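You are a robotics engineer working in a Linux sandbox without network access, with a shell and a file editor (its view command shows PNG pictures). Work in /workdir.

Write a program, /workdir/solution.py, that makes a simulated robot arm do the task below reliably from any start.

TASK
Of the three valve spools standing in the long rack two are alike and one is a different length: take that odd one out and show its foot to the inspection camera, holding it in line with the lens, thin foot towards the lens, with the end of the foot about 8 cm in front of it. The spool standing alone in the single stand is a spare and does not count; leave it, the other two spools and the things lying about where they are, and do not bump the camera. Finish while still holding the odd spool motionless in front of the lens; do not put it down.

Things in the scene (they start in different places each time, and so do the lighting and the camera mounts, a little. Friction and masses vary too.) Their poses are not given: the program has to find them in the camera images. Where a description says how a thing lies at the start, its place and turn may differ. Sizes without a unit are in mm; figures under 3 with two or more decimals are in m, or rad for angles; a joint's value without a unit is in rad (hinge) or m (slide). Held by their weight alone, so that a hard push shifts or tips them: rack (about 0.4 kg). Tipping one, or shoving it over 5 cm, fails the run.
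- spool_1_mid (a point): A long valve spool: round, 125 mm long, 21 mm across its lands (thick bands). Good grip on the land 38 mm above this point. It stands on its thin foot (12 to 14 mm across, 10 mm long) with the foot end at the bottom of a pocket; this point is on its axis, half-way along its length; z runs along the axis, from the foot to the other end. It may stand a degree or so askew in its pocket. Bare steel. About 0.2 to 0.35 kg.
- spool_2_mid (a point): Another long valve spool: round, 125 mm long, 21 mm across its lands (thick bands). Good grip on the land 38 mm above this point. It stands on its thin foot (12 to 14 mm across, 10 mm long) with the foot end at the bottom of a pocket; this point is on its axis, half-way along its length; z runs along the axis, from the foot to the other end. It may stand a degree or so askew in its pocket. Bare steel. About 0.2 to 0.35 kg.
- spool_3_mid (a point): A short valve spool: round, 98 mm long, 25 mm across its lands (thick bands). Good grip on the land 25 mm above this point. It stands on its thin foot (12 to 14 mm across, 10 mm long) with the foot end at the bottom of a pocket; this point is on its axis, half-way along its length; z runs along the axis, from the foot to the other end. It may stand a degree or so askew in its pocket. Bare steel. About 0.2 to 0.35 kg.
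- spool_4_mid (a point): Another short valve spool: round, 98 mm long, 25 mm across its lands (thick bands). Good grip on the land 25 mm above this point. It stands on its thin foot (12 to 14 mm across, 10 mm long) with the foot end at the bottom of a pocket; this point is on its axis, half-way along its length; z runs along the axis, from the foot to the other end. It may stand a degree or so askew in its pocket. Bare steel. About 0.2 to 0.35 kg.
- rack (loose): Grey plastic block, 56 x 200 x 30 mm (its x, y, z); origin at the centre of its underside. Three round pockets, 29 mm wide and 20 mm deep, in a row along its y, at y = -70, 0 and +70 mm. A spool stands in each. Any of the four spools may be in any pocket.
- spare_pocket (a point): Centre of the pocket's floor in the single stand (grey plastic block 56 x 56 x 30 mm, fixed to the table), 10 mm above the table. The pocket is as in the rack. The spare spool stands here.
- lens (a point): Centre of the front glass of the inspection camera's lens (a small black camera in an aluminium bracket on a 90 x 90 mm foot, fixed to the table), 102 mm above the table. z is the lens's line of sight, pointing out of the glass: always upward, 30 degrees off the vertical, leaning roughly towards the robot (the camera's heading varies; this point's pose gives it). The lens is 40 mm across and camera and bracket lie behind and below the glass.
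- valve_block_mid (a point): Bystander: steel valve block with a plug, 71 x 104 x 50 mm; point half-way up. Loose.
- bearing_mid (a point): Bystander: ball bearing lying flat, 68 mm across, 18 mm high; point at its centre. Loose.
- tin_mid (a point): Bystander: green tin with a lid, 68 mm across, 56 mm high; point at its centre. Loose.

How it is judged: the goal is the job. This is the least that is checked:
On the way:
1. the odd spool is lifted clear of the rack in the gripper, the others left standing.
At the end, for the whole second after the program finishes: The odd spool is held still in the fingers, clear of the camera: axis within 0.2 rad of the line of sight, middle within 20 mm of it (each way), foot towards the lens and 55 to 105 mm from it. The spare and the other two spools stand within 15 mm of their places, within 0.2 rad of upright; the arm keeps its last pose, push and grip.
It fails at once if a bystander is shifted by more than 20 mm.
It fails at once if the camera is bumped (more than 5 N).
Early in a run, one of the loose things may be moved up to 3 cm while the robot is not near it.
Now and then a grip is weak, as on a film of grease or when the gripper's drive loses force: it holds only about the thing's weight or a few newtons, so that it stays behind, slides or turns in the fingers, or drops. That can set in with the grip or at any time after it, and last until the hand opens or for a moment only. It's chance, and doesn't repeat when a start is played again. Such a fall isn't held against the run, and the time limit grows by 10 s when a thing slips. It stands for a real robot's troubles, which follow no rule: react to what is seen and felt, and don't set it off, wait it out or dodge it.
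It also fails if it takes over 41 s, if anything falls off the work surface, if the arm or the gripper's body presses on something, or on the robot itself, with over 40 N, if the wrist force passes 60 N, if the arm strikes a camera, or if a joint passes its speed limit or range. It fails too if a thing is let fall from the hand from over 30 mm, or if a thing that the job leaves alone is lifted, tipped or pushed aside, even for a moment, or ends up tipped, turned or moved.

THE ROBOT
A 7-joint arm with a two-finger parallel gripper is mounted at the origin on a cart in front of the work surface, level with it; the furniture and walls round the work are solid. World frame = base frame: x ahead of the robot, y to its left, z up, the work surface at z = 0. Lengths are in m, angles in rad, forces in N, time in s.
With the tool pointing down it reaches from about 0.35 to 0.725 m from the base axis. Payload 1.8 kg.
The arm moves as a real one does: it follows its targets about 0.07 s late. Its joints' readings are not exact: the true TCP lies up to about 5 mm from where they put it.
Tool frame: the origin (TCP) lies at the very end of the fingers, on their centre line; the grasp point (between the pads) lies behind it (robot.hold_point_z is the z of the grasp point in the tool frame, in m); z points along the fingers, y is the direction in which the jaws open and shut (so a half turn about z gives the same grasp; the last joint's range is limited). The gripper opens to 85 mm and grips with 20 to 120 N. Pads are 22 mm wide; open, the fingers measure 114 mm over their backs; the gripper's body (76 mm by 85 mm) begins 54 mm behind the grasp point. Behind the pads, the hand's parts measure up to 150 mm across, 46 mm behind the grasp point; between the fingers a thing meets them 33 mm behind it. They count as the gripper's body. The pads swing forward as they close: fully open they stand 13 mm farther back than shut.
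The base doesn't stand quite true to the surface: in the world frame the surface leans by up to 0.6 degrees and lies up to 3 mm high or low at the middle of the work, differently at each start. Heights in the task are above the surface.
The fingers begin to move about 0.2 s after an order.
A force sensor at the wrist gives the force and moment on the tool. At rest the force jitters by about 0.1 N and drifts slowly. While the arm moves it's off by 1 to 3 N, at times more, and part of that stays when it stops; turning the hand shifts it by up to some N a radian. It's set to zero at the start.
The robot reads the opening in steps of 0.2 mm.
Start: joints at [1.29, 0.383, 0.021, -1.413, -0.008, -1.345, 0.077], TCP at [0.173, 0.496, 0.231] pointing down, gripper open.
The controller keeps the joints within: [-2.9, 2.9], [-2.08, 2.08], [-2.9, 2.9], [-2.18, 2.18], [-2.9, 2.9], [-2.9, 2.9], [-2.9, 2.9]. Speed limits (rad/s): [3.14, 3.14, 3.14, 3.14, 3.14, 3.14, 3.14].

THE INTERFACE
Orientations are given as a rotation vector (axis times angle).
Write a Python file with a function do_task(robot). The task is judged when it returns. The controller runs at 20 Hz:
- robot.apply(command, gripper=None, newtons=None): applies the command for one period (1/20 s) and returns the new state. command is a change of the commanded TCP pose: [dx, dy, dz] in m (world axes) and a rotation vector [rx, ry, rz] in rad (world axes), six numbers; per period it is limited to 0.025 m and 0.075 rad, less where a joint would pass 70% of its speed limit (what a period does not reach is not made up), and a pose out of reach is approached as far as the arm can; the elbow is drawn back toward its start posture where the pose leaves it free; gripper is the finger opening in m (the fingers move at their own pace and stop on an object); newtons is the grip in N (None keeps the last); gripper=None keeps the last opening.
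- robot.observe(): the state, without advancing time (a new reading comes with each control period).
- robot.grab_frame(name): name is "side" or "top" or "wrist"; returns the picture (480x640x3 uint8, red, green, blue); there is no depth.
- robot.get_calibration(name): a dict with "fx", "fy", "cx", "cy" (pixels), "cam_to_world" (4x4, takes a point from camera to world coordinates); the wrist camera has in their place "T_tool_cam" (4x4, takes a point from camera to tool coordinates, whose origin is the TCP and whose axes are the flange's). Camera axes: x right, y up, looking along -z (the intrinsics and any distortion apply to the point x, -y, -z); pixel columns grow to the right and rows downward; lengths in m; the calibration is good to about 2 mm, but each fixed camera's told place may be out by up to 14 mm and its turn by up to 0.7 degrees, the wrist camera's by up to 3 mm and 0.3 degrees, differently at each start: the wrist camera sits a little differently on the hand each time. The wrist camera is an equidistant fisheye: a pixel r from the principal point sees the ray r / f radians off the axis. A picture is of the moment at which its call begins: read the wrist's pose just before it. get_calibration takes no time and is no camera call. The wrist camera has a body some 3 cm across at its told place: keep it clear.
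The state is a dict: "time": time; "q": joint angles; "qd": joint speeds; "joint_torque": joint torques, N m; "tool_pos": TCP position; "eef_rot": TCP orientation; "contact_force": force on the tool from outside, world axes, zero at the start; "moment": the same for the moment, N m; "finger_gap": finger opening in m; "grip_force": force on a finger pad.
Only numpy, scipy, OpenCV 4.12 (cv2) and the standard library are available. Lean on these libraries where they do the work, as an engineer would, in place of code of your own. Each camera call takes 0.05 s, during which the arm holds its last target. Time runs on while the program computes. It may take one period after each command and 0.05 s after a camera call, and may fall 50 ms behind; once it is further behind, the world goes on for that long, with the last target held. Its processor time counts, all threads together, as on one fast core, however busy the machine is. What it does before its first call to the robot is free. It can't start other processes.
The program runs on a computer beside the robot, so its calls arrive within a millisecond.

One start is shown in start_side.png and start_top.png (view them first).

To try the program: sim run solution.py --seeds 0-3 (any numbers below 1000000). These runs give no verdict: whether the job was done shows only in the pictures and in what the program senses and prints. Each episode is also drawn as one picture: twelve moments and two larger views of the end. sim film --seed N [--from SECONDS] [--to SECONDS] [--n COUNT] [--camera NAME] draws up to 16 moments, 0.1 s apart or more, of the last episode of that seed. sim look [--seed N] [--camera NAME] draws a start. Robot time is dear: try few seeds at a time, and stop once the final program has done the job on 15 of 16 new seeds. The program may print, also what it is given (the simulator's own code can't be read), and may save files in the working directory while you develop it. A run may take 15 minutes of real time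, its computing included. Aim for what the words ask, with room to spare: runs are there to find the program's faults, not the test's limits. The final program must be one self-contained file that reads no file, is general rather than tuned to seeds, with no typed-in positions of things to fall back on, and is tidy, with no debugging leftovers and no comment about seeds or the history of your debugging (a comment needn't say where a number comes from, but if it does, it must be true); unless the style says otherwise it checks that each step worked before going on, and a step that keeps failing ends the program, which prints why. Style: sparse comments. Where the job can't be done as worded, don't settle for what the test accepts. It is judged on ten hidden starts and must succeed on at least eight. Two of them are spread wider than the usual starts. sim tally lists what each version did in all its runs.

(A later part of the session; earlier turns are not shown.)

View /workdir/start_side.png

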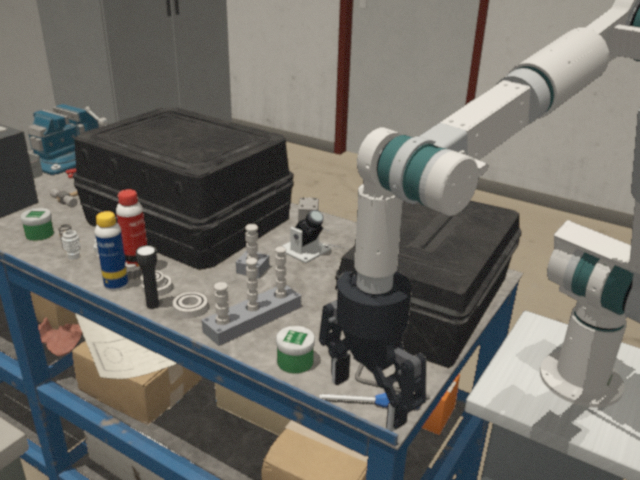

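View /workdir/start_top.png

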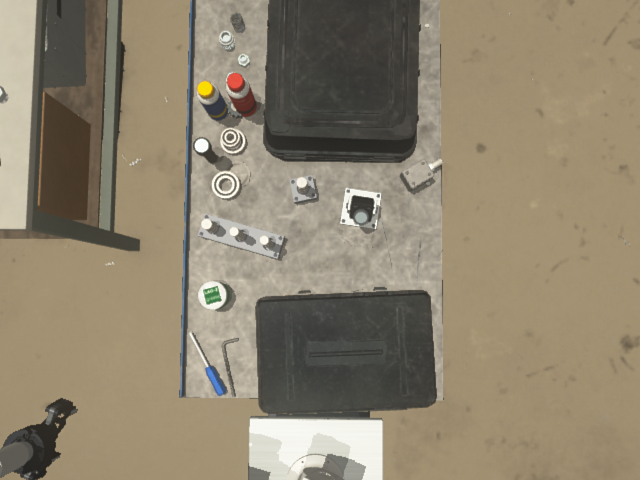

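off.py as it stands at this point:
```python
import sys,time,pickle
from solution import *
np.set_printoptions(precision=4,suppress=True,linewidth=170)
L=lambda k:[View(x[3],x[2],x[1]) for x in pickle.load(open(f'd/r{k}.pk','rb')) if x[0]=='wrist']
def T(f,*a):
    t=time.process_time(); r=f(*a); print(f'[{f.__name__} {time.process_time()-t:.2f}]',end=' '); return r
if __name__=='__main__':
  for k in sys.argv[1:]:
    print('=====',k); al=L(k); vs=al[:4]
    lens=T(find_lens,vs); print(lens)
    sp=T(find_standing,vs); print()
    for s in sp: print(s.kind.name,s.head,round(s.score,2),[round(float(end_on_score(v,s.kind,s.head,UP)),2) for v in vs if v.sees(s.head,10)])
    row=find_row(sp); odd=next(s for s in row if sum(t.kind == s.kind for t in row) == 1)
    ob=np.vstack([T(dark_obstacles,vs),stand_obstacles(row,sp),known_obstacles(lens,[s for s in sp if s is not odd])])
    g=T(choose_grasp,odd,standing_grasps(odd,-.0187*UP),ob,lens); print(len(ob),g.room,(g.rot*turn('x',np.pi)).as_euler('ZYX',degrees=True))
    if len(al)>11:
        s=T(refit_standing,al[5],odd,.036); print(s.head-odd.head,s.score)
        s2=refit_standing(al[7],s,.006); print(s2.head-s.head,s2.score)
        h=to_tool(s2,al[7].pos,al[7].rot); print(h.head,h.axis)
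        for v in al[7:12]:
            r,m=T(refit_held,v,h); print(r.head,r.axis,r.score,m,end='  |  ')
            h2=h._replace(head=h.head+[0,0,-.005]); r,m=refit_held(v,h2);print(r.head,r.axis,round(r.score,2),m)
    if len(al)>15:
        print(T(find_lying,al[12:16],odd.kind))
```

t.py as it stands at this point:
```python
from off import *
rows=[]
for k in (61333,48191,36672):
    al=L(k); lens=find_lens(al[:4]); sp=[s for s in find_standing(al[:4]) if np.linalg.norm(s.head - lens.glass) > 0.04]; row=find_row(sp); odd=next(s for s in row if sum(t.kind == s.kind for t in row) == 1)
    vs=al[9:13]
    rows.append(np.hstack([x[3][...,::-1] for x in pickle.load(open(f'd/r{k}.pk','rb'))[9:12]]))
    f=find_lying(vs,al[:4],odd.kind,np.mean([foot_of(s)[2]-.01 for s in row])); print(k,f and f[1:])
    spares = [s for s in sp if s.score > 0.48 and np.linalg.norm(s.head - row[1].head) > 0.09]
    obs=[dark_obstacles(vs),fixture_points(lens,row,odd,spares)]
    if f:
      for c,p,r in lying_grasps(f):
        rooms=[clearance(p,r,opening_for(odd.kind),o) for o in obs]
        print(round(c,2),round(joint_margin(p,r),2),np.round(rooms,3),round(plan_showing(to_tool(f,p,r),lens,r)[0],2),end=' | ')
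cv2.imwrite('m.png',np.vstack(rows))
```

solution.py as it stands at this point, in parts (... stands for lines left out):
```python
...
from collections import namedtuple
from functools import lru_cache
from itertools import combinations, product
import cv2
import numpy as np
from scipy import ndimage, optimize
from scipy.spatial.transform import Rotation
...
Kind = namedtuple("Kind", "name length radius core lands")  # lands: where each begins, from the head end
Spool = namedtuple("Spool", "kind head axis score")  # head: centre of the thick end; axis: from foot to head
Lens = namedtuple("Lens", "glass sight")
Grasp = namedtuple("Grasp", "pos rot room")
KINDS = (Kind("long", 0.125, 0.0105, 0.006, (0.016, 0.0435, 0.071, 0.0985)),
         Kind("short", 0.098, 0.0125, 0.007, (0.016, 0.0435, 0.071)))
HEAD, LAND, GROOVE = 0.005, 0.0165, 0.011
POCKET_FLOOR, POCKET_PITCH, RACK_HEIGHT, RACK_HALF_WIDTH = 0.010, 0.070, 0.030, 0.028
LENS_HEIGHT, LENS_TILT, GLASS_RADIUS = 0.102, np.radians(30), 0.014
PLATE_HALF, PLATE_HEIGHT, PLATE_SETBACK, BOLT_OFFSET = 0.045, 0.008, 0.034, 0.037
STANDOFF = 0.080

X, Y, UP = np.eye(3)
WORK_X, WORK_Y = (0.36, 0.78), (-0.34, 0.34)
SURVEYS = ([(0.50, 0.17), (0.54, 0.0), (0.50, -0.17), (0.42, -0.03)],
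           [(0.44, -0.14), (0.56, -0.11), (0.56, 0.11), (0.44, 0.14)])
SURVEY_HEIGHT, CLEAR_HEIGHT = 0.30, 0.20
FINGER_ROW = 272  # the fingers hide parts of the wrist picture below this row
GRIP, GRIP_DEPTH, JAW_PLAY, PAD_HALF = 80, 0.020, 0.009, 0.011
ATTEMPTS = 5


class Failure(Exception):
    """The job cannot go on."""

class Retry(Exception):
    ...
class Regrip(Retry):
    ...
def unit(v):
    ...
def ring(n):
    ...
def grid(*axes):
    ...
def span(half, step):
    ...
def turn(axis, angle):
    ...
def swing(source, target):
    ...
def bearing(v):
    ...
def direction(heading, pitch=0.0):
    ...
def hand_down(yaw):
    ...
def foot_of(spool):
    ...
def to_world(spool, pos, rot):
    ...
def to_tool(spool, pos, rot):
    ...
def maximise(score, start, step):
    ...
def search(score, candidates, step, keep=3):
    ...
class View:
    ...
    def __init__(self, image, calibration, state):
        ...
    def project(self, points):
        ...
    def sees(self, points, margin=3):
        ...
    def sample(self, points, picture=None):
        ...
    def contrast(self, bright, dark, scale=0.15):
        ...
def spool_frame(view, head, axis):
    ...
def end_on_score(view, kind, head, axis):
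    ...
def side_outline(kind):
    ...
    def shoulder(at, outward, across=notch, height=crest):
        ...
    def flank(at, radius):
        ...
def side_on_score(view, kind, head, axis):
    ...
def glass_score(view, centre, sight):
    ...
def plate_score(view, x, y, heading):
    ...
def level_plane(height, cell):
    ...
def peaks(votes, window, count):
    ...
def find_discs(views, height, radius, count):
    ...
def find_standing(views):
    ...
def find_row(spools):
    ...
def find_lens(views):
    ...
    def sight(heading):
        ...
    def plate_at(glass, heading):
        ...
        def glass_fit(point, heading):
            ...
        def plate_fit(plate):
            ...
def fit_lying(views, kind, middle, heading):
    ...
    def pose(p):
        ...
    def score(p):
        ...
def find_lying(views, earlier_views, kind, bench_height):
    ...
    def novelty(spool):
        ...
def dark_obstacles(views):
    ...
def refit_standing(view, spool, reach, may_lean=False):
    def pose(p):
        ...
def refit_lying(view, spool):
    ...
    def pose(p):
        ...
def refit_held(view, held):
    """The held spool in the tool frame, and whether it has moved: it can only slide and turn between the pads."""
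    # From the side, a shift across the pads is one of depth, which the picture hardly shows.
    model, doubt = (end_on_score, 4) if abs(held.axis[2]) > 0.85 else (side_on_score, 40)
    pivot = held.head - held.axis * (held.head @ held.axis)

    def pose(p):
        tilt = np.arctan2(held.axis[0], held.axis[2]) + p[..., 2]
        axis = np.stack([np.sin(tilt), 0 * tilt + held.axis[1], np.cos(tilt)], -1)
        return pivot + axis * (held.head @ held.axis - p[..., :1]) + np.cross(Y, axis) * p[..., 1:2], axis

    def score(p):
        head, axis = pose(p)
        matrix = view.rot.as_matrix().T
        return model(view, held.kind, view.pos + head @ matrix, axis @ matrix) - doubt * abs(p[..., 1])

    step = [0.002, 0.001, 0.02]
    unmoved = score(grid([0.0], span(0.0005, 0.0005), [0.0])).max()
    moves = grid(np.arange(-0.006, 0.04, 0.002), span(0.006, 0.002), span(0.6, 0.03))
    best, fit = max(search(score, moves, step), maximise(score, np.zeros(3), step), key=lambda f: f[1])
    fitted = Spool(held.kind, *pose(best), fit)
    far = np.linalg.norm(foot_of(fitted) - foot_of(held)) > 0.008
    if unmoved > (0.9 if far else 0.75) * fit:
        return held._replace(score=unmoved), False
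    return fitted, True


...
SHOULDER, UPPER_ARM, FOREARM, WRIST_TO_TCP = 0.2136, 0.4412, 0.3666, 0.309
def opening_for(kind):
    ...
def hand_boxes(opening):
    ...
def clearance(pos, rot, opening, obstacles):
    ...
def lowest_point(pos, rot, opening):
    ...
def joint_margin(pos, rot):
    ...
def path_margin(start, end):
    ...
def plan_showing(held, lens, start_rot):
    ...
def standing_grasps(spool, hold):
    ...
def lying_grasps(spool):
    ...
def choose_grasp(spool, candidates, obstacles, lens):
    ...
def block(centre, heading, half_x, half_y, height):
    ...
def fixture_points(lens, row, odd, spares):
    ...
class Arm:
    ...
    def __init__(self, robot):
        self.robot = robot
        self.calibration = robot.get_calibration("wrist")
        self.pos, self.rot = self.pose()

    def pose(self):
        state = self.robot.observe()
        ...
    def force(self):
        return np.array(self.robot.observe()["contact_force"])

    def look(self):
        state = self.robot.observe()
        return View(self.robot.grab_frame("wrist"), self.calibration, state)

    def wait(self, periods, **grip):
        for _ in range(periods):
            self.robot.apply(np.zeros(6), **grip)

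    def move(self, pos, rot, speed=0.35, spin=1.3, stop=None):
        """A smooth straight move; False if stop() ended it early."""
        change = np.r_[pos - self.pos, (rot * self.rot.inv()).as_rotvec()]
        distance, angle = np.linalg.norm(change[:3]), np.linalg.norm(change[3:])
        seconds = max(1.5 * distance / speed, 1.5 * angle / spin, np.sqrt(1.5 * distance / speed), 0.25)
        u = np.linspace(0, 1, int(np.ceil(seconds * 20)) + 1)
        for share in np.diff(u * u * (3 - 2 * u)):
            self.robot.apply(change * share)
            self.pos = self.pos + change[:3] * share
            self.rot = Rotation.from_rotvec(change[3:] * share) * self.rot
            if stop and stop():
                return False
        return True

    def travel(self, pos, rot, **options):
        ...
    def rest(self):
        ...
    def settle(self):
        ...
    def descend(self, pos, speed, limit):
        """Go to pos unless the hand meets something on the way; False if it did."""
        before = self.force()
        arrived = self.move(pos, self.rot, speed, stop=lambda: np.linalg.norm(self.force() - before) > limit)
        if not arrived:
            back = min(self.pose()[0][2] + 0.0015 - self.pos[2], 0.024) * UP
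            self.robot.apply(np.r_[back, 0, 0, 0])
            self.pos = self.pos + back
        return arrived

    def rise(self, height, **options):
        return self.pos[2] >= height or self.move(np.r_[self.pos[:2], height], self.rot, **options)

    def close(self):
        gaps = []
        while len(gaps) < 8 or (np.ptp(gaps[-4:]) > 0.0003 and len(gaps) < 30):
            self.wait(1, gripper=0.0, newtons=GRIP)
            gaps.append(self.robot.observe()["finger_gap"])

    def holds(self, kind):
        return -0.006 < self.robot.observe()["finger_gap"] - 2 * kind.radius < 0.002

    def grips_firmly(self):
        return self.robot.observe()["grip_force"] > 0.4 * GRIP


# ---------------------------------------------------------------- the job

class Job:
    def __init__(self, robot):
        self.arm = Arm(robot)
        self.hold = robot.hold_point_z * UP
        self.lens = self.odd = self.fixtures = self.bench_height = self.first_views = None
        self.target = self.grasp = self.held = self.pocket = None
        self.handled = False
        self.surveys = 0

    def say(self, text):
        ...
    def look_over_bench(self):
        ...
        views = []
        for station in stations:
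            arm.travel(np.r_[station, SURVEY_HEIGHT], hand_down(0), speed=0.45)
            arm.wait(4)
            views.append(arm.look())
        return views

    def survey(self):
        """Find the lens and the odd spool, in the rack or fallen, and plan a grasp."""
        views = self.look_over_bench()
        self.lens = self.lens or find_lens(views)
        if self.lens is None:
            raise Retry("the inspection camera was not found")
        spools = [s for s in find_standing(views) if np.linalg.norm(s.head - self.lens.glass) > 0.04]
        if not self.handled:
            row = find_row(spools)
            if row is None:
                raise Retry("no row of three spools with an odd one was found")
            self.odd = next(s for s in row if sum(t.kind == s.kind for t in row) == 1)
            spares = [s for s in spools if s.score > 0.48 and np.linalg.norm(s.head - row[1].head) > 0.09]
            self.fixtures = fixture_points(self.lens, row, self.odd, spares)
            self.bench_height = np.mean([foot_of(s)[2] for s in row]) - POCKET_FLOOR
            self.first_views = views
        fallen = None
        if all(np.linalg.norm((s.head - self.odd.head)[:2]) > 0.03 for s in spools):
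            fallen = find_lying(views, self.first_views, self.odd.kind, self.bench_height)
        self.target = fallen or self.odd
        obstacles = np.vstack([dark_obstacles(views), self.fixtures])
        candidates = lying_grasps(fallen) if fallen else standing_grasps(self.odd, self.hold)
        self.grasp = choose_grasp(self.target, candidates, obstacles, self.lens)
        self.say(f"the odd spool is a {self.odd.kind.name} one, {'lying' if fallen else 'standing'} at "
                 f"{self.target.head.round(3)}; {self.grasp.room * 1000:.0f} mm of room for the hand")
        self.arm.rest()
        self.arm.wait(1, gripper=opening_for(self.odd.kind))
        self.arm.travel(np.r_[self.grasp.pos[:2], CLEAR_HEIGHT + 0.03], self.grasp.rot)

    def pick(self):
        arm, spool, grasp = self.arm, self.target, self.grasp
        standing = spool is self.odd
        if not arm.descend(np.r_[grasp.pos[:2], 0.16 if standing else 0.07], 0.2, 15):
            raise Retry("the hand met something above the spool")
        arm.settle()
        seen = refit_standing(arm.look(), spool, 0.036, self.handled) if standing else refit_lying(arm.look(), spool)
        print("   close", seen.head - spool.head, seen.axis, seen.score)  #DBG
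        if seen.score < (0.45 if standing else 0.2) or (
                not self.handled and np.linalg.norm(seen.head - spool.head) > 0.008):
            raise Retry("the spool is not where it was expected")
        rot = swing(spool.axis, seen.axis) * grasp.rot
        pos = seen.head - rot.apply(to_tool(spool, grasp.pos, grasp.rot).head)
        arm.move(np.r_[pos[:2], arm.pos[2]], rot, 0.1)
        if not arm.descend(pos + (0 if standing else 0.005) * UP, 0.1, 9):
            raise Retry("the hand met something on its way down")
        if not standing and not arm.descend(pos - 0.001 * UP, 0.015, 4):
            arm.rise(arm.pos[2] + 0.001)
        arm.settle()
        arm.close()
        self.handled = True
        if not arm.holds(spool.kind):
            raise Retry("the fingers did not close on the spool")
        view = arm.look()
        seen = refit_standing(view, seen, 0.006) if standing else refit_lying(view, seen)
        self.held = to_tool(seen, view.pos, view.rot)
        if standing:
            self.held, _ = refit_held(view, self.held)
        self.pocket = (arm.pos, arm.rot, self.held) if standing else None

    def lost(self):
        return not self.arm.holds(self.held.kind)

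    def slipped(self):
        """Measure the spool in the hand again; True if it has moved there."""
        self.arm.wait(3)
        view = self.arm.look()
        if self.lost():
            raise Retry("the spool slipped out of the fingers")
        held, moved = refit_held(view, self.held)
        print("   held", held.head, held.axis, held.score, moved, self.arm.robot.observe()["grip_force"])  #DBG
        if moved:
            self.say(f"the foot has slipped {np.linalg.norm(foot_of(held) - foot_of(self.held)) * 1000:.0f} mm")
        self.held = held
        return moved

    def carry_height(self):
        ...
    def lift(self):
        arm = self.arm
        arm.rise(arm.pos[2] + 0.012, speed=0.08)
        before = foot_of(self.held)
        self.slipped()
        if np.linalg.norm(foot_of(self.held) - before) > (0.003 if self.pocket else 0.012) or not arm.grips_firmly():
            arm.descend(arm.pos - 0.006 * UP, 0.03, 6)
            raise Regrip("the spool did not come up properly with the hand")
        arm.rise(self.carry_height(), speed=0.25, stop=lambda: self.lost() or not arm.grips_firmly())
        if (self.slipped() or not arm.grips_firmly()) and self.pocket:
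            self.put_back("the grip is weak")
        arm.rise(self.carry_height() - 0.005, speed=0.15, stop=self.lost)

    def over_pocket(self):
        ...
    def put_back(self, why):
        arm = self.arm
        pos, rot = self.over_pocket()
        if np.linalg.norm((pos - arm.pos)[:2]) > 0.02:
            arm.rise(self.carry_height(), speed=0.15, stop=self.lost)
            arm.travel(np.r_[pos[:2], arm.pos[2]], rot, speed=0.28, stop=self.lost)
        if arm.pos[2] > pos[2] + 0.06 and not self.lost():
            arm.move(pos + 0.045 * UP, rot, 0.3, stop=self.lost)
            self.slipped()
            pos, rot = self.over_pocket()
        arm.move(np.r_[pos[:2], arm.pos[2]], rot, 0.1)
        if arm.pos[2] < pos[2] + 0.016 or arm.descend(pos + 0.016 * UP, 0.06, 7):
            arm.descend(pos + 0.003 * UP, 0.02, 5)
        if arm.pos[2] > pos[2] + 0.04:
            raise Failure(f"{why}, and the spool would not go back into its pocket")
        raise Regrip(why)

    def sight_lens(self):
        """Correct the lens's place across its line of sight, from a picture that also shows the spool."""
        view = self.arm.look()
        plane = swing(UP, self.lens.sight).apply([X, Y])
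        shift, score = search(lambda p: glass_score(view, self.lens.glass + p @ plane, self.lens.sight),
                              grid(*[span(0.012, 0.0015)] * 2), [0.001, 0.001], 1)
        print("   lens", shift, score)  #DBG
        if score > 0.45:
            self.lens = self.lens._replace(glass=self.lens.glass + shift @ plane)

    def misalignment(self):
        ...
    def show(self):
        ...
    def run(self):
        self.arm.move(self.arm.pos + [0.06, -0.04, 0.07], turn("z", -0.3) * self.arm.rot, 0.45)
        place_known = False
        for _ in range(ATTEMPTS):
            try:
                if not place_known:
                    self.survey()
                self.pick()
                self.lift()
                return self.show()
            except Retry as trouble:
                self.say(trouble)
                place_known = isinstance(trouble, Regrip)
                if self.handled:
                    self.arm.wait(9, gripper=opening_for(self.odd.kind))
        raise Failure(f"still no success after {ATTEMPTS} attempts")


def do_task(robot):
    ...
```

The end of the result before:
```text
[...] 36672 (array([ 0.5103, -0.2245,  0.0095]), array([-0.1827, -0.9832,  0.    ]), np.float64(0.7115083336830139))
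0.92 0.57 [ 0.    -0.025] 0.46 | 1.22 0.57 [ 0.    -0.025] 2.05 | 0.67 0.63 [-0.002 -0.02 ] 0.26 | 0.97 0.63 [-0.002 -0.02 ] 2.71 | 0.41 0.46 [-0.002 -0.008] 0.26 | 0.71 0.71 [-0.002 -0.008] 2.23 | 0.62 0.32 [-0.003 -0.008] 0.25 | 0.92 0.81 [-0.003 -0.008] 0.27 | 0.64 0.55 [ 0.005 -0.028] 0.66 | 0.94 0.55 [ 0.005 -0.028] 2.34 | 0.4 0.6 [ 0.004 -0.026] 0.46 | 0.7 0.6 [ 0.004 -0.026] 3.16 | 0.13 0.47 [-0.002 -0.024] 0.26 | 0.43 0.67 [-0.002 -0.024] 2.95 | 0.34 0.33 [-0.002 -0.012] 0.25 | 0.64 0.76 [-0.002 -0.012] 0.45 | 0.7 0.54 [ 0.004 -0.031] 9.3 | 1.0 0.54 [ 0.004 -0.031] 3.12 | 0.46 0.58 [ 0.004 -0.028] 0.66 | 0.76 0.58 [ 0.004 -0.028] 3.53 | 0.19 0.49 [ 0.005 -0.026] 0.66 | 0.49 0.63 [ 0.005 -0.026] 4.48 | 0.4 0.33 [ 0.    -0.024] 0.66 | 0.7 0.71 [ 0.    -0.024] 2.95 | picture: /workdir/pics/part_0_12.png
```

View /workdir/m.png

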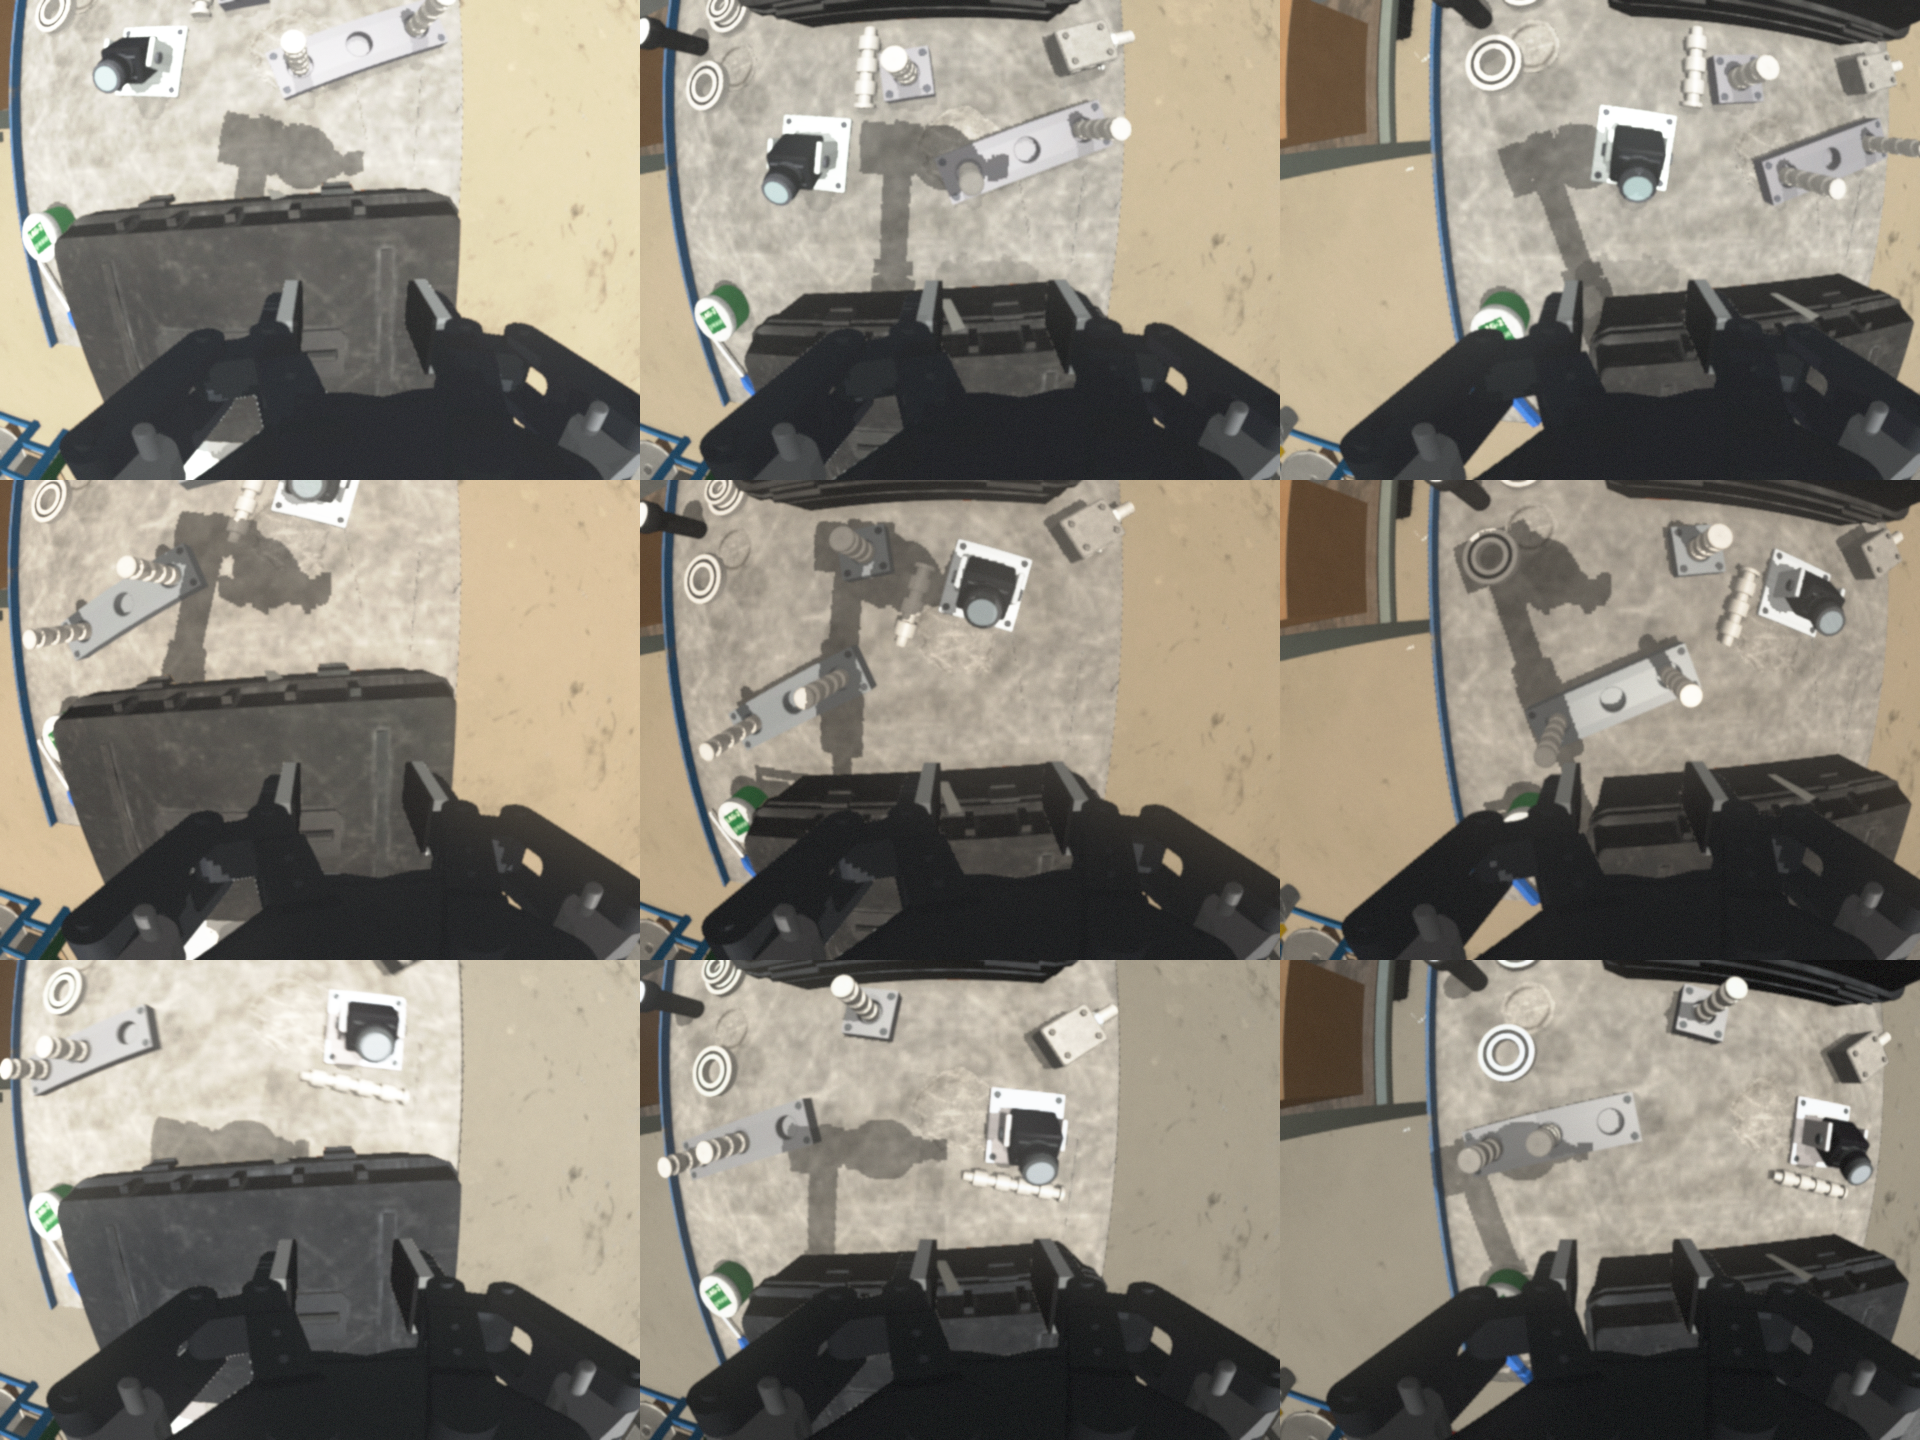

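```bash
cd /workdir; python3 - <<'E'
s=open('solution.py').read()
def rep(a,b):
    global s
    assert s.count(a)==1,a
    s=s.replace(a,b)
rep('''    # From the side, a shift across the pads is one of depth, which the picture hardly shows.
    model, doubt = (end_on_score, 4) if abs(held.axis[2]) > 0.85 else (side_on_score, 40)
''','''    # From the side the picture hardly shows depth and the lands look alike, so it takes more to believe a slip.
    end_on = abs(held.axis[2]) > 0.8
    model, doubt = (end_on_score, 4) if end_on else (side_on_score, 40)
''')
rep("    if unmoved > (0.9 if far else 0.75) * fit:","    if unmoved > (0.4 if not end_on else 0.9 if far else 0.75) * fit:")
rep('''        if standing:
            self.held, _ = refit_held(view, self.held)
''','''        if standing:
            self.held, _ = refit_held(view, self.held)
        else:
            self.held = self.held._replace(head=self.held.head * [1, 0, 1], axis=unit(self.held.axis * [1, 0, 1]))
''')
rep("GRIP, GRIP_DEPTH, JAW_PLAY, PAD_HALF = 80, 0.020, 0.009, 0.011","GRIP, HARD_GRIP = 80, 120\nGRIP_DEPTH, JAW_PLAY, PAD_HALF = 0.020, 0.009, 0.011")
rep("[:14]","[:30]")
rep('''        self.pos, self.rot = self.pose()

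    def pose''','''        self.pos, self.rot = self.pose()
        self.gripping = self.faltered = False

    def pose''')
rep('''    def wait(self, periods, **grip):
        for _ in range(periods):
            self.robot.apply(np.zeros(6), **grip)
''','''    def step(self, change, **grip):
        """One control period. A grip that gives way is noted and tightened."""
        if self.gripping and self.robot.observe()["grip_force"] < 0.75 * GRIP:
            self.faltered, grip = True, dict(newtons=HARD_GRIP)
        self.robot.apply(change, **grip)
        self.pos, self.rot = self.pos + change[:3], Rotation.from_rotvec(change[3:]) * self.rot

    def wait(self, periods, **grip):
        for _ in range(periods):
            self.step(np.zeros(6), **grip)
''')
rep('''            self.robot.apply(change * share)
            self.pos = self.pos + change[:3] * share
            self.rot = Rotation.from_rotvec(change[3:] * share) * self.rot
''','''            self.step(change * share)
''')
rep('''            back = min(self.pose()[0][2] + 0.0015 - self.pos[2], 0.024) * UP
            self.robot.apply(np.r_[back, 0, 0, 0])
            self.pos = self.pos + back
''','''            back = min(self.pose()[0][2] + 0.0015 - self.pos[2], 0.024)
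            self.step(np.r_[back * UP, 0, 0, 0])
''')
a=s.index("    def close(self)"); b=s.index("# ---------------------------------------------------------------- the job")
s=s[:a]+'''    def gap(self):
        return self.robot.observe()["finger_gap"]

    def open(self, opening, periods):
        self.gripping = self.faltered = False
        self.wait(periods, gripper=opening)

    def close(self):
        gaps = []
        while len(gaps) < 8 or (np.ptp(gaps[-4:]) > 0.0003 and len(gaps) < 30):
            self.wait(1, gripper=0.0, newtons=GRIP)
            gaps.append(self.gap())
        self.gripping = True

    def empty(self):
        return self.gap() < 0.004


'''+s[b:]
rep("self.arm.wait(1, gripper=opening_for(self.odd.kind))","self.arm.open(opening_for(self.odd.kind), 1)")
rep("self.arm.wait(9, gripper=opening_for(self.odd.kind))","self.arm.open(opening_for(self.odd.kind), 9)")
rep("        if not arm.holds(spool.kind):","        if not -0.006 < arm.gap() - 2 * spool.kind.radius < 0.002:")
rep('''    def lost(self):
        return not self.arm.holds(self.held.kind)

''','')
rep('''        if self.lost():
            raise Retry("the spool slipped''','''        if self.arm.empty():
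            raise Retry("the spool slipped''')
s=s.replace("not arm.grips_firmly()","arm.faltered").replace("self.lost","arm.empty")
a=s.index("        if arm.pos[2] > pos[2] + 0.06 and"); b=s.index("    def sight_lens")
s=s[:a]+'''        if arm.pos[2] > pos[2] + 0.06 and not arm.empty():
            arm.move(pos + 0.045 * UP, rot, 0.3, stop=arm.empty)
        self.slipped()
        for _ in range(3):
            pos, rot = self.over_pocket()
            arm.move(np.r_[pos[:2], arm.pos[2]], rot, 0.1)
            if arm.pos[2] < pos[2] + 0.016 or arm.descend(pos + 0.016 * UP, 0.05, 7):
                arm.descend(pos + 0.003 * UP, 0.02, 5)
            self.slipped()
            if arm.pos[2] < self.over_pocket()[0][2] + 0.012:
                raise Regrip(why)
        raise Failure(f"{why}, and the spool would not go back into its pocket")

'''+s[b:]
rep('''                if not (slips or arm.faltered) or not (self.slipped() or self.slipped()):
                    self.say(f"showing the foot {distance * 1000:.0f} mm from the lens, {aside * 1000:.1f} mm "
                             f"and {angle:.3f} rad off its line of sight")
                    return
''','''                creeping = (slips or arm.faltered) and any(self.slipped() for _ in range(3))
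                if not creeping:
                    self.say(f"showing the foot {distance * 1000:.0f} mm from the lens, {aside * 1000:.1f} mm "
                             f"and {angle:.3f} rad off its line of sight")
                    return
                slips += 1
''')
a=s.index("    def survey(self)"); b=s.index("        self.target = fallen or")
s=s[:a]+'''    def identify(self, views):
        """Find the lens, the rack and its odd spool; False if these views do not show them."""
        self.lens = self.lens or find_lens(views)
        if self.lens is None:
            return False
        spools = [s for s in find_standing(views) if np.linalg.norm(s.head - self.lens.glass) > 0.04]
        row = find_row(spools)
        if row is None:
            return False
        self.odd = next(s for s in row if sum(t.kind == s.kind for t in row) == 1)
        spares = [s for s in spools if s.score > 0.48 and np.linalg.norm(s.head - row[1].head) > 0.09]
        self.fixtures = fixture_points(self.lens, row, self.odd, spares)
        self.bench_height = np.mean([foot_of(s)[2] for s in row]) - POCKET_FLOOR
        return True

    def survey(self):
        """Find the odd spool, in the rack or fallen, plan a grasp and go above it."""
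        views, fallen = self.look_over_bench(), None
        if not self.handled:
            earlier, self.untouched_views = self.untouched_views, views
            if not (self.identify(views) or earlier and self.identify(views + earlier)):
                raise Retry("no row of three spools with an odd one was found" if self.lens
                            else "the inspection camera was not found")
        elif all(np.linalg.norm((s.head - self.odd.head)[:2]) > 0.03 for s in find_standing(views)):
            fallen = find_lying(views, self.untouched_views, self.odd.kind, self.bench_height)
'''+s[b:]
rep(" = self.first_views = None"," = self.untouched_views = None")
rep("SURVEYS = ([(0.50, 0.17), (0.54, 0.0), (0.50, -0.17), (0.42, -0.03)],","SURVEYS = ([(0.50, 0.17), (0.54, 0.0), (0.50, -0.17), (0.42, -0.03)],  # where the hand stops to look")
open('dbg.py','w').write(s)
open('solution.py','w').write(''.join(l for l in s.splitlines(True) if '#DBG' not in l))
E
cat > t.py <<'E'
from off import *
for k in (81880,866):
  al=L(k); lens=find_lens(al[:4]); sp=[s for s in find_standing(al[:4]) if np.linalg.norm(s.head - lens.glass) > 0.04]; row=find_row(sp); odd=next(s for s in row if sum(t.kind == s.kind for t in row) == 1)
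  ob=np.vstack([dark_obstacles(al[:4]),fixture_points(lens,row,odd,[])])
  for x,y,h in ((.5,.05,0),(.47,.05,0),(.46,.2,.6),(.5,-.2,.4),(.66,.25,-.4),(.52,0,.6)):
    ln=Lens(np.array([x,y,.102]),direction(h+np.pi,np.pi/3))
    g=T(choose_grasp,odd,standing_grasps(odd,-.0187*UP),ob,ln); c,p,r=plan_showing(to_tool(odd,g.pos,g.rot),ln,g.rot)
    print(x,y,round(g.room,3),(g.rot*turn('x',np.pi)).as_euler('ZYX',degrees=True).round(),round(c,2),round(joint_margin(p,r),3),round(path_margin((np.r_[g.pos[:2],.27],g.rot),(p+.03*UP,r)),3))
E
OPENBLAS_NUM_THREADS=1 python3 t.py
mk(){ (cat dbg.py hook.txt; echo "MODE='$2'; WHEN='$3'"; cat inj.txt) > $1.py; }
mk i1 drop "dxy>0.04"; mk i2 fake "dz>0.10"; sim run i1.py --seeds 10,12 | grep -v '^    \[('; sim run i2.py --seeds 3,13; sed -n '/^class Job/,$p' solution.py
```

```text
[choose_grasp 0.09] 0.5 0.05 0.022 [46. 10. -0.] 0.24 0.1 0.162
[choose_grasp 0.09] 0.47 0.05 0.022 [46. 10. -0.] 0.43 0.094 0.158
[choose_grasp 0.09] 0.46 0.2 0.022 [46. 10. -0.] 0.29 0.097 0.158
[choose_grasp 0.09] 0.5 -0.2 0.019 [-84.   0.  -0.] 0.14 0.347 0.403
[choose_grasp 0.09] 0.66 0.25 0.02 [66. -0. -0.] 0.14 0.799 0.798
[choose_grasp 0.09] 0.52 0 0.019 [-84.   0.  -0.] 0.15 0.215 0.273
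[choose_grasp 0.10] 0.5 0.05 0.013 [-68.  10.   0.] 0.33 0.1 0.163
[choose_grasp 0.09] 0.47 0.05 0.013 [-68.  10.   0.] 0.56 0.092 0.157
[choose_grasp 0.10] 0.46 0.2 0.018 [-58.   0.  -0.] 1.01 0.05 0.113
[choose_grasp 0.10] 0.5 -0.2 0.018 [-58.   0.  -0.] 0.15 0.347 0.394
[choose_grasp 0.10] 0.66 0.25 0.017 [92.  0. -0.] 0.15 0.799 0.806
[choose_grasp 0.10] 0.52 0 0.018 [-58.   0.  -0.] 0.12 0.215 0.273
seed 10: ran (37.13 s, 3.08 s of it while the program computed)
  peaks (forces smoothed over 0.04 s; joint_speed as a share of its limit): {'wrist_N': 4.53, 'joint_speed': 0.62}
  printed:
      6.5 s  the odd spool is a long one, standing at [ 0.538 -0.11   0.136]; 22 mm of room for the hand
       close [0.0011 0.0003 0.    ] [0. 0. 1.] 0.6591756560585715
       held [ 0.0005 -0.0028 -0.0388] [ 0.0001  0.003  -1.    ] 0.8674647591330789 False 77.96400767096202
       held [ 0.0005 -0.0028 -0.0388] [ 0.0001  0.003  -1.    ] 0.7942523089322177 False 77.96398029531701
    INJECT 13.8917
     14.8 s  the spool slipped out of the fingers
     21.2 s  the odd spool is a long one, lying at [0.599 0.231 0.011]; 30 mm of room for the hand
       close [ 0.0071 -0.0033  0.    ] [0.2805 0.9598 0.    ] 0.9451466202735901
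       held [-0.0249 -0.     -0.017 ] [-0.8647 -0.     -0.5022] 0.7061021327972412 False 78.18749423604459
       held [-0.0249 -0.     -0.017 ] [-0.8647 -0.     -0.5022] 0.6988516449928284 False 78.22075913543813
       held [-0.0249 -0.     -0.017 ] [-0.8647 -0.     -0.5022] 0.520304262638092 False 78.46395441913046
       lens [0.0054 0.0027] 0.5817680954933167
       held [-0.0249 -0.     -0.017 ] [-0.8647 -0.     -0.5022] 0.5832067131996155 False 78.49250287748873
       lens [-0.0001 -0.0001] 0.5674512386322021
       held [-0.0249 -0.     -0.017 ] [-0.8647 -0.     -0.5022] 0.5239364504814148 False 78.49978936719708
     35.8 s  showing the foot 80 mm from the lens, 0.3 mm and 0.001 rad off its line of sight
    saved 95877
seed 12: ran (36.57 s, 3.07 s of it while the program computed)
  peaks (forces smoothed over 0.04 s; joint_speed as a share of its limit): {'wrist_N': 4.13, 'joint_speed': 0.44}
  printed:
      6.5 s  the odd spool is a short one, standing at [ 0.591 -0.091  0.112]; 20 mm of room for the hand
       close [-0.0008 -0.001   0.    ] [0. 0. 1.] 0.7440177744085138
       held [ 0.0014 -0.0011 -0.0384] [-0.0004  0.0003 -1.    ] 0.9553036689758301 False 78.30046301940456
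       held [ 0.0014 -0.0011 -0.0384] [-0.0004  0.0003 -1.    ] 0.876909386027943 False 78.35960202268325
    INJECT 14.3833
     15.3 s  the spool slipped out of the fingers
     22.2 s  the odd spool is a short one, lying at [0.654 0.069 0.017]; 16 mm of room for the hand
       close [ 0.0009 -0.0005  0.    ] [0.9654 0.2608 0.    ] 0.8643687963485718
       held [ 0.0233 -0.     -0.0137] [ 0.966  -0.     -0.2584] 0.3656107187271118 False 78.67662212345749
       held [ 0.0233 -0.     -0.0137] [ 0.966  -0.     -0.2584] 0.3996713268756866 False 78.69511751225218
       held [ 0.0233 -0.     -0.0137] [ 0.966  -0.     -0.2584] 0.24801064610481263 False 78.77974807983264
       lens [ 0.0005 -0.0117] 0.026440871879458427
       held [ 0.0233 -0.     -0.0137] [ 0.966  -0.     -0.2584] 0.2336590099334717 False 78.77785044489428
     35.3 s  showing the foot 79 mm from the lens, 2.1 mm and 0.005 rad off its line of sight
    saved 73829
seed 10 drawn, picture: /workdir/pics/film_37_10.png
seed 12 drawn, picture: /workdir/pics/film_37_12.png
2 run
seed 3: ran (32.81 s, 3.01 s of it while the program computed)
  peaks (forces smoothed over 0.04 s; joint_speed as a share of its limit): {'wrist_N': 4.19, 'joint_speed': 0.41}
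  printed:
      6.4 s  the odd spool is a short one, standing at [ 0.543 -0.04   0.107]; 20 mm of room for the hand
       close [ 0.0006 -0.001   0.    ] [0. 0. 1.] 0.6530222676017068
       held [ 0.0017 -0.0005 -0.0383] [-0.0002  0.0012 -1.    ] 0.7533002983440052 False 78.3292542892741
    INJECT 13.4
       held [ 0.0017 -0.0005 -0.0383] [-0.0002  0.0012 -1.    ] 0.6693531166423451 False 10
       held [ 0.0017 -0.0005 -0.0383] [-0.0002  0.0012 -1.    ] 0.7804074571782892 False 10
       held [ 0.0017 -0.0005 -0.0383] [-0.0002  0.0012 -1.    ] 0.7788724465803667 False 10
     17.3 s  the grip is weak
       close [ 0.0014 -0.0011  0.    ] [ 0.0147 -0.0117  0.9998] 0.6819456924091686
       held [ 0.0014 -0.0009 -0.0379] [-0.0007  0.0029 -1.    ] 0.7251031032909047 False 117.57972928433446
     22.9 s  the spool did not come up properly with the hand
       close [-0.0208  0.0104  0.    ] [-0.2061  0.1033  0.9731] 0.3745860349048268
     24.6 s  the spool is not where it was expected
    [([0.74, 0.244, 0.011], 0.28, 0.02), ([0.458, -0.108, 0.011], 0.78, 0.72), ([0.781, 0.022, 0.011], 0.4, 0.2), ([0.7, 0.214, 0.011], 0.41, 0.04), ([0.7, 0.238, 0.011], 0.26, -0.02), ([0.726, 0.212, 0.011], 0.27, 0.08), ([0.713, 0.215, 0.011], 0.21, 0.03), ([0.479, 0.183, 0.011], 0.43, 0.22)]
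     31.5 s  stopped: no grasp of the odd spool has room for the hand
    saved 81880
seed 13: ran (28.45 s, 2.15 s of it while the program computed)
  peaks (forces smoothed over 0.04 s; joint_speed as a share of its limit): {'wrist_N': 4.36, 'joint_speed': 0.52}
  printed:
      6.5 s  the odd spool is a short one, standing at [ 0.612 -0.17   0.111]; 21 mm of room for the hand
       close [0.0007 0.0011 0.    ] [0. 0. 1.] 0.7703943902795966
       held [ 0.0002  0.0006 -0.0392] [ 0.0003  0.0001 -1.    ] 0.7871047366749157 False 78.36726812136476
    INJECT 13.6333
       held [ 0.0002  0.0006 -0.0392] [ 0.0003  0.0001 -1.    ] 0.6430084705352783 False 10
       held [ 0.0002  0.0006 -0.0392] [ 0.0003  0.0001 -1.    ] 0.7243966189297762 False 10
       held [ 0.0002  0.0006 -0.0392] [ 0.0003  0.0001 -1.    ] 0.7387800216674805 False 10
     17.5 s  the grip is weak
       close [0.0015 0.0017 0.    ] [0.0157 0.0178 0.9997] 0.7920739000493829
       held [ 0.0002  0.0006 -0.038 ] [ 0.0019  0.0003 -1.    ] 0.7952019951560281 False 78.29881439064593
       held [ 0.0002  0.0006 -0.038 ] [ 0.0019  0.0003 -1.    ] 0.6634826226667925 False 78.33617741742273
       held [ 0.0002  0.0006 -0.038 ] [ 0.0019  0.0003 -1.    ] 0.6839435534043745 False 78.33584791236717
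       lens [-0.0003  0.0021] 0.6918914914131165
       held [ 0.0002  0.0006 -0.038 ] [ 0.0019  0.0003 -1.    ] 0.7133568701310591 False 78.31677131656761
     27.1 s  showing the foot 80 mm from the lens, 3.0 mm and 0.003 rad off its line of sight
    saved 61333
seed 3 drawn, picture: /workdir/pics/film_39_3.png
seed 13 drawn, picture: /workdir/pics/film_39_13.png
2 run
class Job:
    def __init__(self, robot):
        self.arm = Arm(robot)
        self.hold = robot.hold_point_z * UP
        self.lens = self.odd = self.fixtures = self.bench_height = self.untouched_views = None
        self.target = self.grasp = self.held = self.pocket = None
        self.handled = False
        self.surveys = 0

    def say(self, text):
        print(f"{self.arm.robot.observe()['time']:5.1f} s  {text}")

    def look_over_bench(self):
        arm = self.arm
        arm.rise(SURVEY_HEIGHT - 0.04)
        stations = SURVEYS[self.surveys % 2]
        self.surveys += 1
        if np.linalg.norm(arm.pos[:2] - stations[-1]) < np.linalg.norm(arm.pos[:2] - stations[0]):
            stations = stations[::-1]
        views = []
        for station in stations:
            arm.travel(np.r_[station, SURVEY_HEIGHT], hand_down(0), speed=0.45)
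            arm.wait(4)
            views.append(arm.look())
        return views

    def identify(self, views):
        """Find the lens, the rack and its odd spool; False if these views do not show them."""
        self.lens = self.lens or find_lens(views)
        if self.lens is None:
            return False
        spools = [s for s in find_standing(views) if np.linalg.norm(s.head - self.lens.glass) > 0.04]
        row = find_row(spools)
        if row is None:
            return False
        self.odd = next(s for s in row if sum(t.kind == s.kind for t in row) == 1)
        spares = [s for s in spools if s.score > 0.48 and np.linalg.norm(s.head - row[1].head) > 0.09]
        self.fixtures = fixture_points(self.lens, row, self.odd, spares)
        self.bench_height = np.mean([foot_of(s)[2] for s in row]) - POCKET_FLOOR
        return True

    def survey(self):
        """Find the odd spool, in the rack or fallen, plan a grasp and go above it."""
        views, fallen = self.look_over_bench(), None
        if not self.handled:
            earlier, self.untouched_views = self.untouched_views, views
            if not (self.identify(views) or earlier and self.identify(views + earlier)):
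                raise Retry("no row of three spools with an odd one was found" if self.lens
                            else "the inspection camera was not found")
        elif all(np.linalg.norm((s.head - self.odd.head)[:2]) > 0.03 for s in find_standing(views)):
            fallen = find_lying(views, self.untouched_views, self.odd.kind, self.bench_height)
        self.target = fallen or self.odd
        obstacles = np.vstack([dark_obstacles(views), self.fixtures])
        candidates = lying_grasps(fallen) if fallen else standing_grasps(self.odd, self.hold)
        self.grasp = choose_grasp(self.target, candidates, obstacles, self.lens)
        self.say(f"the odd spool is a {self.odd.kind.name} one, {'lying' if fallen else 'standing'} at "
                 f"{self.target.head.round(3)}; {self.grasp.room * 1000:.0f} mm of room for the hand")
        self.arm.rest()
        self.arm.open(opening_for(self.odd.kind), 1)
        self.arm.travel(np.r_[self.grasp.pos[:2], CLEAR_HEIGHT + 0.03], self.grasp.rot)

    def pick(self):
        arm, spool, grasp = self.arm, self.target, self.grasp
        standing = spool is self.odd
        if not arm.descend(np.r_[grasp.pos[:2], 0.16 if standing else 0.07], 0.2, 15):
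            raise Retry("the hand met something above the spool")
        arm.settle()
        seen = refit_standing(arm.look(), spool, 0.036, self.handled) if standing else refit_lying(arm.look(), spool)
        if seen.score < (0.45 if standing else 0.2) or (
                not self.handled and np.linalg.norm(seen.head - spool.head) > 0.008):
            raise Retry("the spool is not where it was expected")
        rot = swing(spool.axis, seen.axis) * grasp.rot
        pos = seen.head - rot.apply(to_tool(spool, grasp.pos, grasp.rot).head)
        arm.move(np.r_[pos[:2], arm.pos[2]], rot, 0.1)
        if not arm.descend(pos + (0 if standing else 0.005) * UP, 0.1, 9):
            raise Retry("the hand met something on its way down")
        if not standing and not arm.descend(pos - 0.001 * UP, 0.015, 4):
            arm.rise(arm.pos[2] + 0.001)
        arm.settle()
        arm.close()
        self.handled = True
        if not -0.006 < arm.gap() - 2 * spool.kind.radius < 0.002:
            raise Retry("the fingers did not close on the spool")
        view = arm.look()
        seen = refit_standing(view, seen, 0.006) if standing else refit_lying(view, seen)
        self.held = to_tool(seen, view.pos, view.rot)
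        if standing:
            self.held, _ = refit_held(view, self.held)
        else:
            self.held = self.held._replace(head=self.held.head * [1, 0, 1], axis=unit(self.held.axis * [1, 0, 1]))
        self.pocket = (arm.pos, arm.rot, self.held) if standing else None

    def slipped(self):
        """Measure the spool in the hand again; True if it has moved there."""
        self.arm.wait(3)
        view = self.arm.look()
        if self.arm.empty():
            raise Retry("the spool slipped out of the fingers")
        held, moved = refit_held(view, self.held)
        if moved:
            self.say(f"the foot has slipped {np.linalg.norm(foot_of(held) - foot_of(self.held)) * 1000:.0f} mm")
        self.held = held
        return moved

    def carry_height(self):
        return CLEAR_HEIGHT + max(-self.arm.rot.apply(foot_of(self.held))[2], 0.04)

    def lift(self):
        arm = self.arm
        arm.rise(arm.pos[2] + 0.012, speed=0.08)
        before = foot_of(self.held)
        self.slipped()
        if np.linalg.norm(foot_of(self.held) - before) > (0.003 if self.pocket else 0.012) or arm.faltered:
            arm.descend(arm.pos - 0.006 * UP, 0.03, 6)
            raise Regrip("the spool did not come up properly with the hand")
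        arm.rise(self.carry_height(), speed=0.25, stop=lambda: arm.empty() or arm.faltered)
        if (self.slipped() or arm.faltered) and self.pocket:
            self.put_back("the grip is weak")
        arm.rise(self.carry_height() - 0.005, speed=0.15, stop=arm.empty)

    def over_pocket(self):
        """The hand pose that stands the spool, as it now sits in the hand, where it was picked up."""
        pos, rot, first = self.pocket
        upright = rot * swing(self.held.axis, first.axis)
        return pos + rot.apply(foot_of(first)) - upright.apply(foot_of(self.held)), upright

    def put_back(self, why):
        arm = self.arm
        pos, rot = self.over_pocket()
        if np.linalg.norm((pos - arm.pos)[:2]) > 0.02:
            arm.rise(self.carry_height(), speed=0.15, stop=arm.empty)
            arm.travel(np.r_[pos[:2], arm.pos[2]], rot, speed=0.28, stop=arm.empty)
        if arm.pos[2] > pos[2] + 0.06 and not arm.empty():
            arm.move(pos + 0.045 * UP, rot, 0.3, stop=arm.empty)
        self.slipped()
        for _ in range(3):
            pos, rot = self.over_pocket()
            arm.move(np.r_[pos[:2], arm.pos[2]], rot, 0.1)
            if arm.pos[2] < pos[2] + 0.016 or arm.descend(pos + 0.016 * UP, 0.05, 7):
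                arm.descend(pos + 0.003 * UP, 0.02, 5)
            self.slipped()
            if arm.pos[2] < self.over_pocket()[0][2] + 0.012:
                raise Regrip(why)
        raise Failure(f"{why}, and the spool would not go back into its pocket")

    def sight_lens(self):
        """Correct the lens's place across its line of sight, from a picture that also shows the spool."""
        view = self.arm.look()
        plane = swing(UP, self.lens.sight).apply([X, Y])
        shift, score = search(lambda p: glass_score(view, self.lens.glass + p @ plane, self.lens.sight),
                              grid(*[span(0.012, 0.0015)] * 2), [0.001, 0.001], 1)
        if score > 0.45:
            self.lens = self.lens._replace(glass=self.lens.glass + shift @ plane)

    def misalignment(self):
        spool = to_world(self.held, *self.arm.pose())
        middle = spool.head - spool.axis * spool.kind.length / 2 - self.lens.glass
        return (np.linalg.norm(np.cross(middle, self.lens.sight)), swing(spool.axis, self.lens.sight).magnitude(),
                (foot_of(spool) - self.lens.glass) @ self.lens.sight)

    def show(self):
        arm = self.arm
        _, pos, rot = plan_showing(self.held, self.lens, arm.rot)
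        if pos is None:
            raise Failure("the spool cannot be shown the way it sits in the hand")
        arm.travel(pos + 0.03 * UP, rot, speed=0.28, stop=arm.empty)
        slips = int(self.slipped())
        for _ in range(5):
            rot = swing(arm.rot.apply(self.held.axis), self.lens.sight) * arm.rot
            arm.move(self.lens.glass + STANDOFF * self.lens.sight - rot.apply(foot_of(self.held)), rot, 0.08, 0.6,
                     stop=arm.empty)
            arm.rest()
            self.sight_lens()
            moved = self.slipped()
            slips += moved
            aside, angle, distance = self.misalignment()
            if self.pocket and (slips > 2 or self.held.head @ self.held.axis < 0.008):
                self.put_back("the spool keeps slipping")
            if not moved and aside < 0.005 and angle < 0.05 and abs(distance - STANDOFF) < 0.006:
                creeping = (slips or arm.faltered) and any(self.slipped() for _ in range(3))
                if not creeping:
                    self.say(f"showing the foot {distance * 1000:.0f} mm from the lens, {aside * 1000:.1f} mm "
                             f"and {angle:.3f} rad off its line of sight")
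                    return
                slips += 1
        raise Failure("the spool could not be brought to rest in line with the lens")

    def run(self):
        self.arm.move(self.arm.pos + [0.06, -0.04, 0.07], turn("z", -0.3) * self.arm.rot, 0.45)
        place_known = False
        for _ in range(ATTEMPTS):
            try:
                if not place_known:
                    self.survey()
                self.pick()
                self.lift()
                return self.show()
            except Retry as trouble:
                self.say(trouble)
                place_known = isinstance(trouble, Regrip)
                if self.handled:
                    self.arm.open(opening_for(self.odd.kind), 9)
        raise Failure(f"still no success after {ATTEMPTS} attempts")


def do_task(robot):
    job = Job(robot)
    try:
        job.run()
    except Failure as failure:
        job.say(f"stopped: {failure}")
```

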